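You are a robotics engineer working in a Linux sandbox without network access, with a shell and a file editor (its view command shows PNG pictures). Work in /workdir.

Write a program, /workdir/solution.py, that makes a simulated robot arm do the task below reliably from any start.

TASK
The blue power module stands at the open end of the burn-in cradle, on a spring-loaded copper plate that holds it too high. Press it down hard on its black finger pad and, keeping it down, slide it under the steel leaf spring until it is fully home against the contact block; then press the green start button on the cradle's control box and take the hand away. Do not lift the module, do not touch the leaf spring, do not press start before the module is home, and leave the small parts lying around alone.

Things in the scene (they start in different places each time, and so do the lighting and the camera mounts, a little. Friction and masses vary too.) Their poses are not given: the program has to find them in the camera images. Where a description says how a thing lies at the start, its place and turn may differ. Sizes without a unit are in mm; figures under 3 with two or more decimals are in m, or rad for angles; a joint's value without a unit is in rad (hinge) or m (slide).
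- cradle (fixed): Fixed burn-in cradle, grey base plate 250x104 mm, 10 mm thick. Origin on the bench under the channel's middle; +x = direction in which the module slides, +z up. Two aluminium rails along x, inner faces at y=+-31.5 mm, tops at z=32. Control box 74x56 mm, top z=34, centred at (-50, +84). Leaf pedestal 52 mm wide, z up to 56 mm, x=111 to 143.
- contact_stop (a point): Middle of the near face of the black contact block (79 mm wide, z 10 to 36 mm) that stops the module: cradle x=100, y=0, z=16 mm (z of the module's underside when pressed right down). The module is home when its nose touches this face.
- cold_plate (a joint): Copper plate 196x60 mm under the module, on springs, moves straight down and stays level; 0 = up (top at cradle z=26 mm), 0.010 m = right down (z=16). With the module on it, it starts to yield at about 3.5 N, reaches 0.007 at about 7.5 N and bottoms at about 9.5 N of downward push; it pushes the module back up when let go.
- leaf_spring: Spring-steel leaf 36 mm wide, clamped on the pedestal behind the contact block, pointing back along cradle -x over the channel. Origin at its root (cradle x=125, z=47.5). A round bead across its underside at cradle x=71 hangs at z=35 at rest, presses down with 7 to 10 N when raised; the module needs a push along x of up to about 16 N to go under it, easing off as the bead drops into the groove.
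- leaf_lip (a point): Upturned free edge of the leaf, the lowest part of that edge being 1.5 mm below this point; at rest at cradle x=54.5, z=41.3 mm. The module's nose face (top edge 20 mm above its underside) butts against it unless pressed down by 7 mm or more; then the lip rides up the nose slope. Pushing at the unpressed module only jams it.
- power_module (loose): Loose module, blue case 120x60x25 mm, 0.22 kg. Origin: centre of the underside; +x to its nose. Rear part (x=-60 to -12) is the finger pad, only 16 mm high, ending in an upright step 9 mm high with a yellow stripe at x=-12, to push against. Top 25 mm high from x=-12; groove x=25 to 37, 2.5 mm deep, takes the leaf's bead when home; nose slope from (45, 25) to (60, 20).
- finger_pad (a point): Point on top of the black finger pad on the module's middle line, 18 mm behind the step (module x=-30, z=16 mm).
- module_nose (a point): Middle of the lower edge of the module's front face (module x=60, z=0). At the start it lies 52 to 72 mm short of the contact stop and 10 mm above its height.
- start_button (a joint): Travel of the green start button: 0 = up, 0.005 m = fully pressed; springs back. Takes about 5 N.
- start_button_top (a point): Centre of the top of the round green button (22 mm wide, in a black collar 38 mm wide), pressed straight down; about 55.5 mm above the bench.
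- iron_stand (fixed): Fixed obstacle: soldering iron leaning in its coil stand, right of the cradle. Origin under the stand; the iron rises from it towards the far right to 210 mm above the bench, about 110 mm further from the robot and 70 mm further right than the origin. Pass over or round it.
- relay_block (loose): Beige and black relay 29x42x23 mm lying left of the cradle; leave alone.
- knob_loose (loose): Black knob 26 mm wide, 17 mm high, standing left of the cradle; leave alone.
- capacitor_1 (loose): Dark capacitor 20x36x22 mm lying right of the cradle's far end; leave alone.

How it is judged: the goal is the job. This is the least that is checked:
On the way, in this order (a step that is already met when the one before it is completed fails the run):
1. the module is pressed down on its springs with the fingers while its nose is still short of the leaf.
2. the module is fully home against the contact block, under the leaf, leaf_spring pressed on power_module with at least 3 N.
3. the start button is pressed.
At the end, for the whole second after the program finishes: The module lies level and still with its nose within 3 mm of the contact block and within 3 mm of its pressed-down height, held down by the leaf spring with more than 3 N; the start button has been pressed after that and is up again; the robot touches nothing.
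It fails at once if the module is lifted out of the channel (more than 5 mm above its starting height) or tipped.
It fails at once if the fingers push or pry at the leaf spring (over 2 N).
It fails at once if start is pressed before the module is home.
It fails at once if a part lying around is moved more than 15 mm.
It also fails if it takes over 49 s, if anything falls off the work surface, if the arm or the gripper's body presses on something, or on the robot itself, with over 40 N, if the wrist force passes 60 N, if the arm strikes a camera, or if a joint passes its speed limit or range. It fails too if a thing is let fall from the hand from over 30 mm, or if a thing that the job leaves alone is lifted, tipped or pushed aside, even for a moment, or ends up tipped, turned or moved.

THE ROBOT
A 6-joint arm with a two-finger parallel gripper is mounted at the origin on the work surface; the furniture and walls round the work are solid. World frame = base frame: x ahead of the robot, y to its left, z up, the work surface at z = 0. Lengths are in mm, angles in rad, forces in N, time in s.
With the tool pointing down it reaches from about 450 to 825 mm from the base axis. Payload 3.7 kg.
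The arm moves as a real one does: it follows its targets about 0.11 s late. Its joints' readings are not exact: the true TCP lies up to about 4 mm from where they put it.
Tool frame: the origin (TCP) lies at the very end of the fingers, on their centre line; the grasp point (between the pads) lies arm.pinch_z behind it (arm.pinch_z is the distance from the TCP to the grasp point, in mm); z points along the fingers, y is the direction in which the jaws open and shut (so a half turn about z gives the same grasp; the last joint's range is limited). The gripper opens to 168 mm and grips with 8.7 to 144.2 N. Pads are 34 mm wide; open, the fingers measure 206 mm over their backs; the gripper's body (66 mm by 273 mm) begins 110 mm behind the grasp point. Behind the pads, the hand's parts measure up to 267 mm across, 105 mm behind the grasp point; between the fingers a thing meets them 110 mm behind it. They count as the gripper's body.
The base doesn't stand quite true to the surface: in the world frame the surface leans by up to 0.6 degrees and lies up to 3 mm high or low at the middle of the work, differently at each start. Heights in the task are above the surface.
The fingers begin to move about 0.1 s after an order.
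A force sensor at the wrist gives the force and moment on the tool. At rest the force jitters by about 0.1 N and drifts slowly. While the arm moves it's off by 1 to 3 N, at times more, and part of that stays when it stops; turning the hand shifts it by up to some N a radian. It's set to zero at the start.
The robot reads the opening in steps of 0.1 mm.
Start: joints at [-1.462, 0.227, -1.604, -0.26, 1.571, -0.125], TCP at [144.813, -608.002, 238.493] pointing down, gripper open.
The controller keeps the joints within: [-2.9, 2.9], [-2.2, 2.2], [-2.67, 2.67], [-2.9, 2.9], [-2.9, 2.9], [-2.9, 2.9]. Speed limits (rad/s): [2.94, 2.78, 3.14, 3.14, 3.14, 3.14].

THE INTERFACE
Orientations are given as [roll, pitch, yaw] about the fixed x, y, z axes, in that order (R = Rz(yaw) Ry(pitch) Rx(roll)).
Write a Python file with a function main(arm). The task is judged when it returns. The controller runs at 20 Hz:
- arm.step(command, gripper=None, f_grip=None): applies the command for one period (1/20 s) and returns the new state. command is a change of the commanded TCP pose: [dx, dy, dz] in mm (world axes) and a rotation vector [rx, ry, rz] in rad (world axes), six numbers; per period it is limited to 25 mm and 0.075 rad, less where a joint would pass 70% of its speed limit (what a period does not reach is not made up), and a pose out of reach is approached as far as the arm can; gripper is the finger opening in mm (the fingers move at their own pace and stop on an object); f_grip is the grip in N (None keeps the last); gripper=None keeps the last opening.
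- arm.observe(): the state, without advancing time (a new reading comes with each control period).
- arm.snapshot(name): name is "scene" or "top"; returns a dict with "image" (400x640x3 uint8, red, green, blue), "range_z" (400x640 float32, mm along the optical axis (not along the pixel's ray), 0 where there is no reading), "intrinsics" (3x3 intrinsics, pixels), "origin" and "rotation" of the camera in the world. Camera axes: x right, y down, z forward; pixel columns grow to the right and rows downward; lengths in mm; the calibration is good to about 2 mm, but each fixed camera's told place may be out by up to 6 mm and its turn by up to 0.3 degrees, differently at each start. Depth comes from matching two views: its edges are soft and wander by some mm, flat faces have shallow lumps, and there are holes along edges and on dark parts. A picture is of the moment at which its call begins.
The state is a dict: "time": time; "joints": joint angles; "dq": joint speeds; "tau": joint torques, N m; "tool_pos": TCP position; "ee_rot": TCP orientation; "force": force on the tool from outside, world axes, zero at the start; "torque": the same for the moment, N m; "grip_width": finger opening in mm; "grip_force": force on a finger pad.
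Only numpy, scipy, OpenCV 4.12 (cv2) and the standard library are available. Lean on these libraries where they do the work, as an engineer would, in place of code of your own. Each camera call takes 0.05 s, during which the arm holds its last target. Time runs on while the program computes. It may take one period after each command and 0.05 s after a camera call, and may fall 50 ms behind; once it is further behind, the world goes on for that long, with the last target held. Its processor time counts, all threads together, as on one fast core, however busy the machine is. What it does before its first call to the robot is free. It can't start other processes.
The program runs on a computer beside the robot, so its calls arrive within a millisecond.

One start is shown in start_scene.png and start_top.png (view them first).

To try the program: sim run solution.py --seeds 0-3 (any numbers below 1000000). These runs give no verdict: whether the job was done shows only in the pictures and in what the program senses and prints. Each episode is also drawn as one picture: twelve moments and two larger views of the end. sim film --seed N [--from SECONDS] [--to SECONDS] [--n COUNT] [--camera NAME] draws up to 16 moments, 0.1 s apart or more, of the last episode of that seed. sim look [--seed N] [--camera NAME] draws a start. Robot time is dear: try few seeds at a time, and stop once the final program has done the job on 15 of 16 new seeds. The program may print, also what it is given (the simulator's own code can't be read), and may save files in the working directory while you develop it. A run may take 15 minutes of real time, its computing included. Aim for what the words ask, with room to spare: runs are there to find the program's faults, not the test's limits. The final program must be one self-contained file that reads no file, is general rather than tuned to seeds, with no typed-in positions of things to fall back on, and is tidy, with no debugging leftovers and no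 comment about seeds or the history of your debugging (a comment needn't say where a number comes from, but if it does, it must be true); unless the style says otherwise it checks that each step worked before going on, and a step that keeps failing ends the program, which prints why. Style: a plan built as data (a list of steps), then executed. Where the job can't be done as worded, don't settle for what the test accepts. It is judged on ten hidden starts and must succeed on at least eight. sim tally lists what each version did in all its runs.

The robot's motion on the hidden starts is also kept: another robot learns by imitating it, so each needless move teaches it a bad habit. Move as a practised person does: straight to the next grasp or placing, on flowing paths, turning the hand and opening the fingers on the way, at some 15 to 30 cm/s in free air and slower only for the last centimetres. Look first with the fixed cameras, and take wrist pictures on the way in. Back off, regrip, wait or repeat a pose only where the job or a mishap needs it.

View /workdir/start_scene.png

View /workdir/start_top.png

```bash
cd /workdir; ls -la; sim --help; sim run --help; sim look --help; sim film --help; python3 -c "import cv2,scipy;print(cv2.__version__)"
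```

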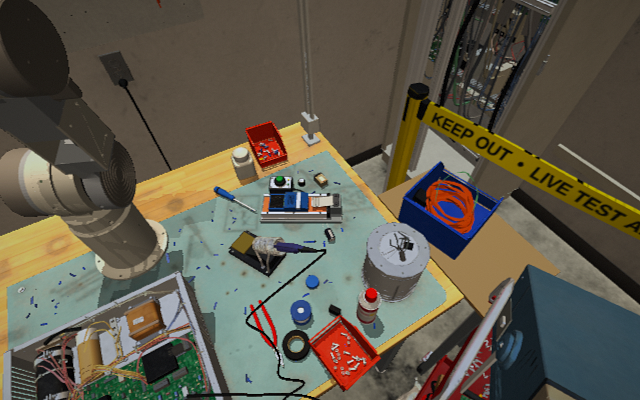

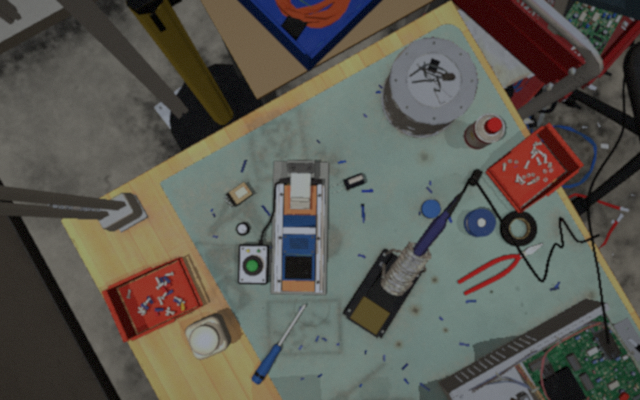

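```text
total 792
drwxr-xr-x  3 agent agent   4096 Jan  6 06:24 .
drwxr-xr-x 23 root  root    4096 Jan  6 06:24 ..
drwxr-xr-x  2 agent agent   4096 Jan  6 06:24 pics
-rw-r--r--  1 agent agent 406119 Jan  1  1970 start_scene.png
-rw-r--r--  1 agent agent 388405 Jan  1  1970 start_top.png
usage: sim [-h] {run,look,film,tally} ...

positional arguments:
  {run,look,film,tally}

options:
  -h, --help            show this help message and exit
usage: sim run [-h] [--seeds SEEDS] [--film] program

positional arguments:
  program

options:
  -h, --help     show this help message and exit
  --seeds SEEDS
  --film
usage: sim look [-h] [--seed SEED] [--camera CAMERA]

options:
  -h, --help       show this help message and exit
  --seed SEED
  --camera CAMERA
usage: sim film [-h] [--seed SEED] [--from START] [--to STOP] [--n N]
                [--camera CAMERA]

options:
  -h, --help       show this help message and exit
  --seed SEED
  --from START
  --to STOP
  --n N
  --camera CAMERA
4.12.0
```

```bash
cd /workdir; mkdir -p data; cat > cap.py <<'E'
import numpy as np, pickle, os, glob
def main(arm):
    d={'state':arm.observe()}
    for n in ('top','scene'):
        d[n]=[arm.snapshot(n) for _ in range(3)]
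    k=len(glob.glob('/workdir/data/c*.pkl'))
    pickle.dump(d,open('/workdir/data/c%d.pkl'%k,'wb'))
    print(k,d['state'],arm.pinch_z,[a for a in dir(arm) if a[0]!='_'])
    for n in ('top','scene'): print({a:b for a,b in d[n][0].items() if a not in('image','range_z')})
E
sim run cap.py --seeds 0-3; ls data pics
```

```text
seed 0: ran (1.6 s)
  peaks (forces smoothed over 0.04 s; joint_speed as a share of its limit): {'wrist_N': 0.05, 'joint_speed': 0.0}
  printed:
    0 {'time': 0.0, 'joints': array([-1.46210261,  0.22662789, -1.60423029, -0.25952078,  1.57080104,
           -0.12510925]), 'dq': array([ 1.60156993e-03, -8.39597302e-04, -2.88779702e-03, -1.12154442e-03,
           -2.33173146e-03,  8.86620142e-05]), 'tau': array([-5.82516340e-02, -4.96987015e+01,  3.71045948e+01, -8.83894726e+00,
           -1.43295759e-02,  1.04965550e-02]), 'tool_pos': array([ 144.79424139, -607.83916132,  238.34877908]), 'ee_rot': array([-3.14152046e+00,  5.36250317e-04, -1.33699334e+00]), 'force': array([0., 0., 0.]), 'torque': array([-3.96793458e-05, -5.58301072e-04,  3.37722125e-04]), 'grip_force': 0.0, 'grip_width': 168.075} 11.5 ['Unreachable', 'observe', 'pinch_z', 'snapshot', 'step']
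    {'intrinsics': array([[740.37829519,   0.        , 310.96608718],
           [  0.        , 740.37829519, 200.09495989],
           [  0.        ,   0.        ,   1.        ]]), 'origin': array([ 459.07416476,  130.20465217, 1378.79115934]), 'rotation': array([-3.07381789,  0.00398081, -1.56811252])}
    {'intrinsics': array([[337.40173322,   0.        , 321.98727727],
           [  0.        , 337.40173322, 199.37104198],
           [  0.        ,   0.        ,   1.        ]]), 'origin': array([ 581.93311588, -501.45526471,  861.28074039]), 'rotation': array([-2.48434129,  0.01903926,  0.07793172])}
seed 1: ran (1.6 s)
  peaks (forces smoothed over 0.04 s; joint_speed as a share of its limit): {'wrist_N': 0.04, 'joint_speed': 0.0}
  printed:
    2 {'time': 0.0, 'joints': array([-1.46210432,  0.22662523, -1.60495831, -0.25953042,  1.5707984 ,
           -0.12509754]), 'dq': array([-0.00050057,  0.00033738, -0.00258695, -0.00068155,  0.00304627,
            0.00220921]), 'tau': array([ 4.05345631e-01, -4.98578682e+01,  3.36650031e+01, -8.80801627e+00,
            4.49866642e-02,  2.46873357e-02]), 'tool_pos': array([ 144.76133818, -607.55502851,  237.95613061]), 'ee_rot': array([-3.14143378e+00,  1.24672304e-03, -1.33700668e+00]), 'force': array([0., 0., 0.]), 'torque': array([0.00647103, 0.00431377, 0.00243835]), 'grip_force': 0.0, 'grip_width': 168.075} 11.5 ['Unreachable', 'observe', 'pinch_z', 'snapshot', 'step']
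    {'intrinsics': array([[740.37829519,   0.        , 310.96608718],
           [  0.        , 740.37829519, 200.09495989],
           [  0.        ,   0.        ,   1.        ]]), 'origin': array([ 469.97007058,  127.93941146, 1372.01407079]), 'rotation': array([-3.10641568, -0.00643927, -1.59005009])}
    {'intrinsics': array([[337.40173322,   0.        , 321.98727727],
           [  0.        , 337.40173322, 199.37104198],
           [  0.        ,   0.        ,   1.        ]]), 'origin': array([ 605.11442308, -477.79328641,  864.39254723]), 'rotation': array([-2.4931324 ,  0.00825156,  0.06123507])}
seed 2: ran (1.6 s)
  peaks (forces smoothed over 0.04 s; joint_speed as a share of its limit): {'wrist_N': 0.02, 'joint_speed': 0.0}
  printed:
    1 {'time': 0.0, 'joints': array([-1.46209103,  0.22662544, -1.6049555 , -0.25952824,  1.57079883,
           -0.12509404]), 'dq': array([-0.00093111, -0.00136499,  0.00185093,  0.00110804,  0.00169409,
           -0.00254818]), 'tau': array([-1.65032482e-01, -4.96318635e+01,  3.37103868e+01, -8.83659540e+00,
           -1.90290838e-02, -1.92676916e-02]), 'tool_pos': array([ 144.76958953, -607.55351009,  237.95703068]), 'ee_rot': array([-3.14143342e+00,  1.24624671e-03, -1.33699689e+00]), 'force': array([0., 0., 0.]), 'torque': array([-9.93376046e-05,  9.40098831e-04,  7.08922372e-04]), 'grip_force': 0.0, 'grip_width': 168.075} 11.5 ['Unreachable', 'observe', 'pinch_z', 'snapshot', 'step']
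    {'intrinsics': array([[740.37829519,   0.        , 310.96608718],
           [  0.        , 740.37829519, 200.09495989],
           [  0.        ,   0.        ,   1.        ]]), 'origin': array([ 442.42026822,  109.9499572 , 1399.61291072]), 'rotation': array([-3.07477075,  0.01177397, -1.60019832])}
    {'intrinsics': array([[337.40173322,   0.        , 321.98727727],
           [  0.        , 337.40173322, 199.37104198],
           [  0.        ,   0.        ,   1.        ]]), 'origin': array([ 575.58960447, -502.97522841,  865.8193698 ]), 'rotation': array([-2.49455636, -0.00773107,  0.08630005])}
seed 3: ran (1.6 s)
  peaks (forces smoothed over 0.04 s; joint_speed as a share of its limit): {'wrist_N': 0.05, 'joint_speed': 0.0}
  printed:
    3 {'time': 0.0, 'joints': array([-1.46209152,  0.22662659, -1.6042378 , -0.25952468,  1.57081783,
           -0.1251    ]), 'dq': array([-0.00121502,  0.00135812,  0.00014967,  0.00127609, -0.00055306,
           -0.00135537]), 'tau': array([-4.69413978e-01, -4.98660377e+01,  3.70595220e+01, -8.79904577e+00,
           -3.48916470e-02, -4.03778138e-03]), 'tool_pos': array([ 144.8060295 , -607.83532656,  238.346388  ]), 'ee_rot': array([-3.14150352e+00,  5.36448886e-04, -1.33699151e+00]), 'force': array([0., 0., 0.]), 'torque': array([-0.00509428,  0.0007979 ,  0.0038835 ]), 'grip_force': 0.0, 'grip_width': 168.075} 11.5 ['Unreachable', 'observe', 'pinch_z', 'snapshot', 'step']
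    {'intrinsics': array([[740.37829519,   0.        , 310.96608718],
           [  0.        , 740.37829519, 200.09495989],
           [  0.        ,   0.        ,   1.        ]]), 'origin': array([ 446.29826573,  115.22491148, 1392.11886389]), 'rotation': array([-3.08057202,  0.00614468, -1.58326465])}
    {'intrinsics': array([[337.40173322,   0.        , 321.98727727],
           [  0.        , 337.40173322, 199.37104198],
           [  0.        ,   0.        ,   1.        ]]), 'origin': array([ 578.00896234, -487.78795272,  871.2492099 ]), 'rotation': array([-2.48495005, -0.02613551,  0.1104082 ])}
4 run
data:
c0.pkl
c1.pkl
c2.pkl
c3.pkl

pics:
```

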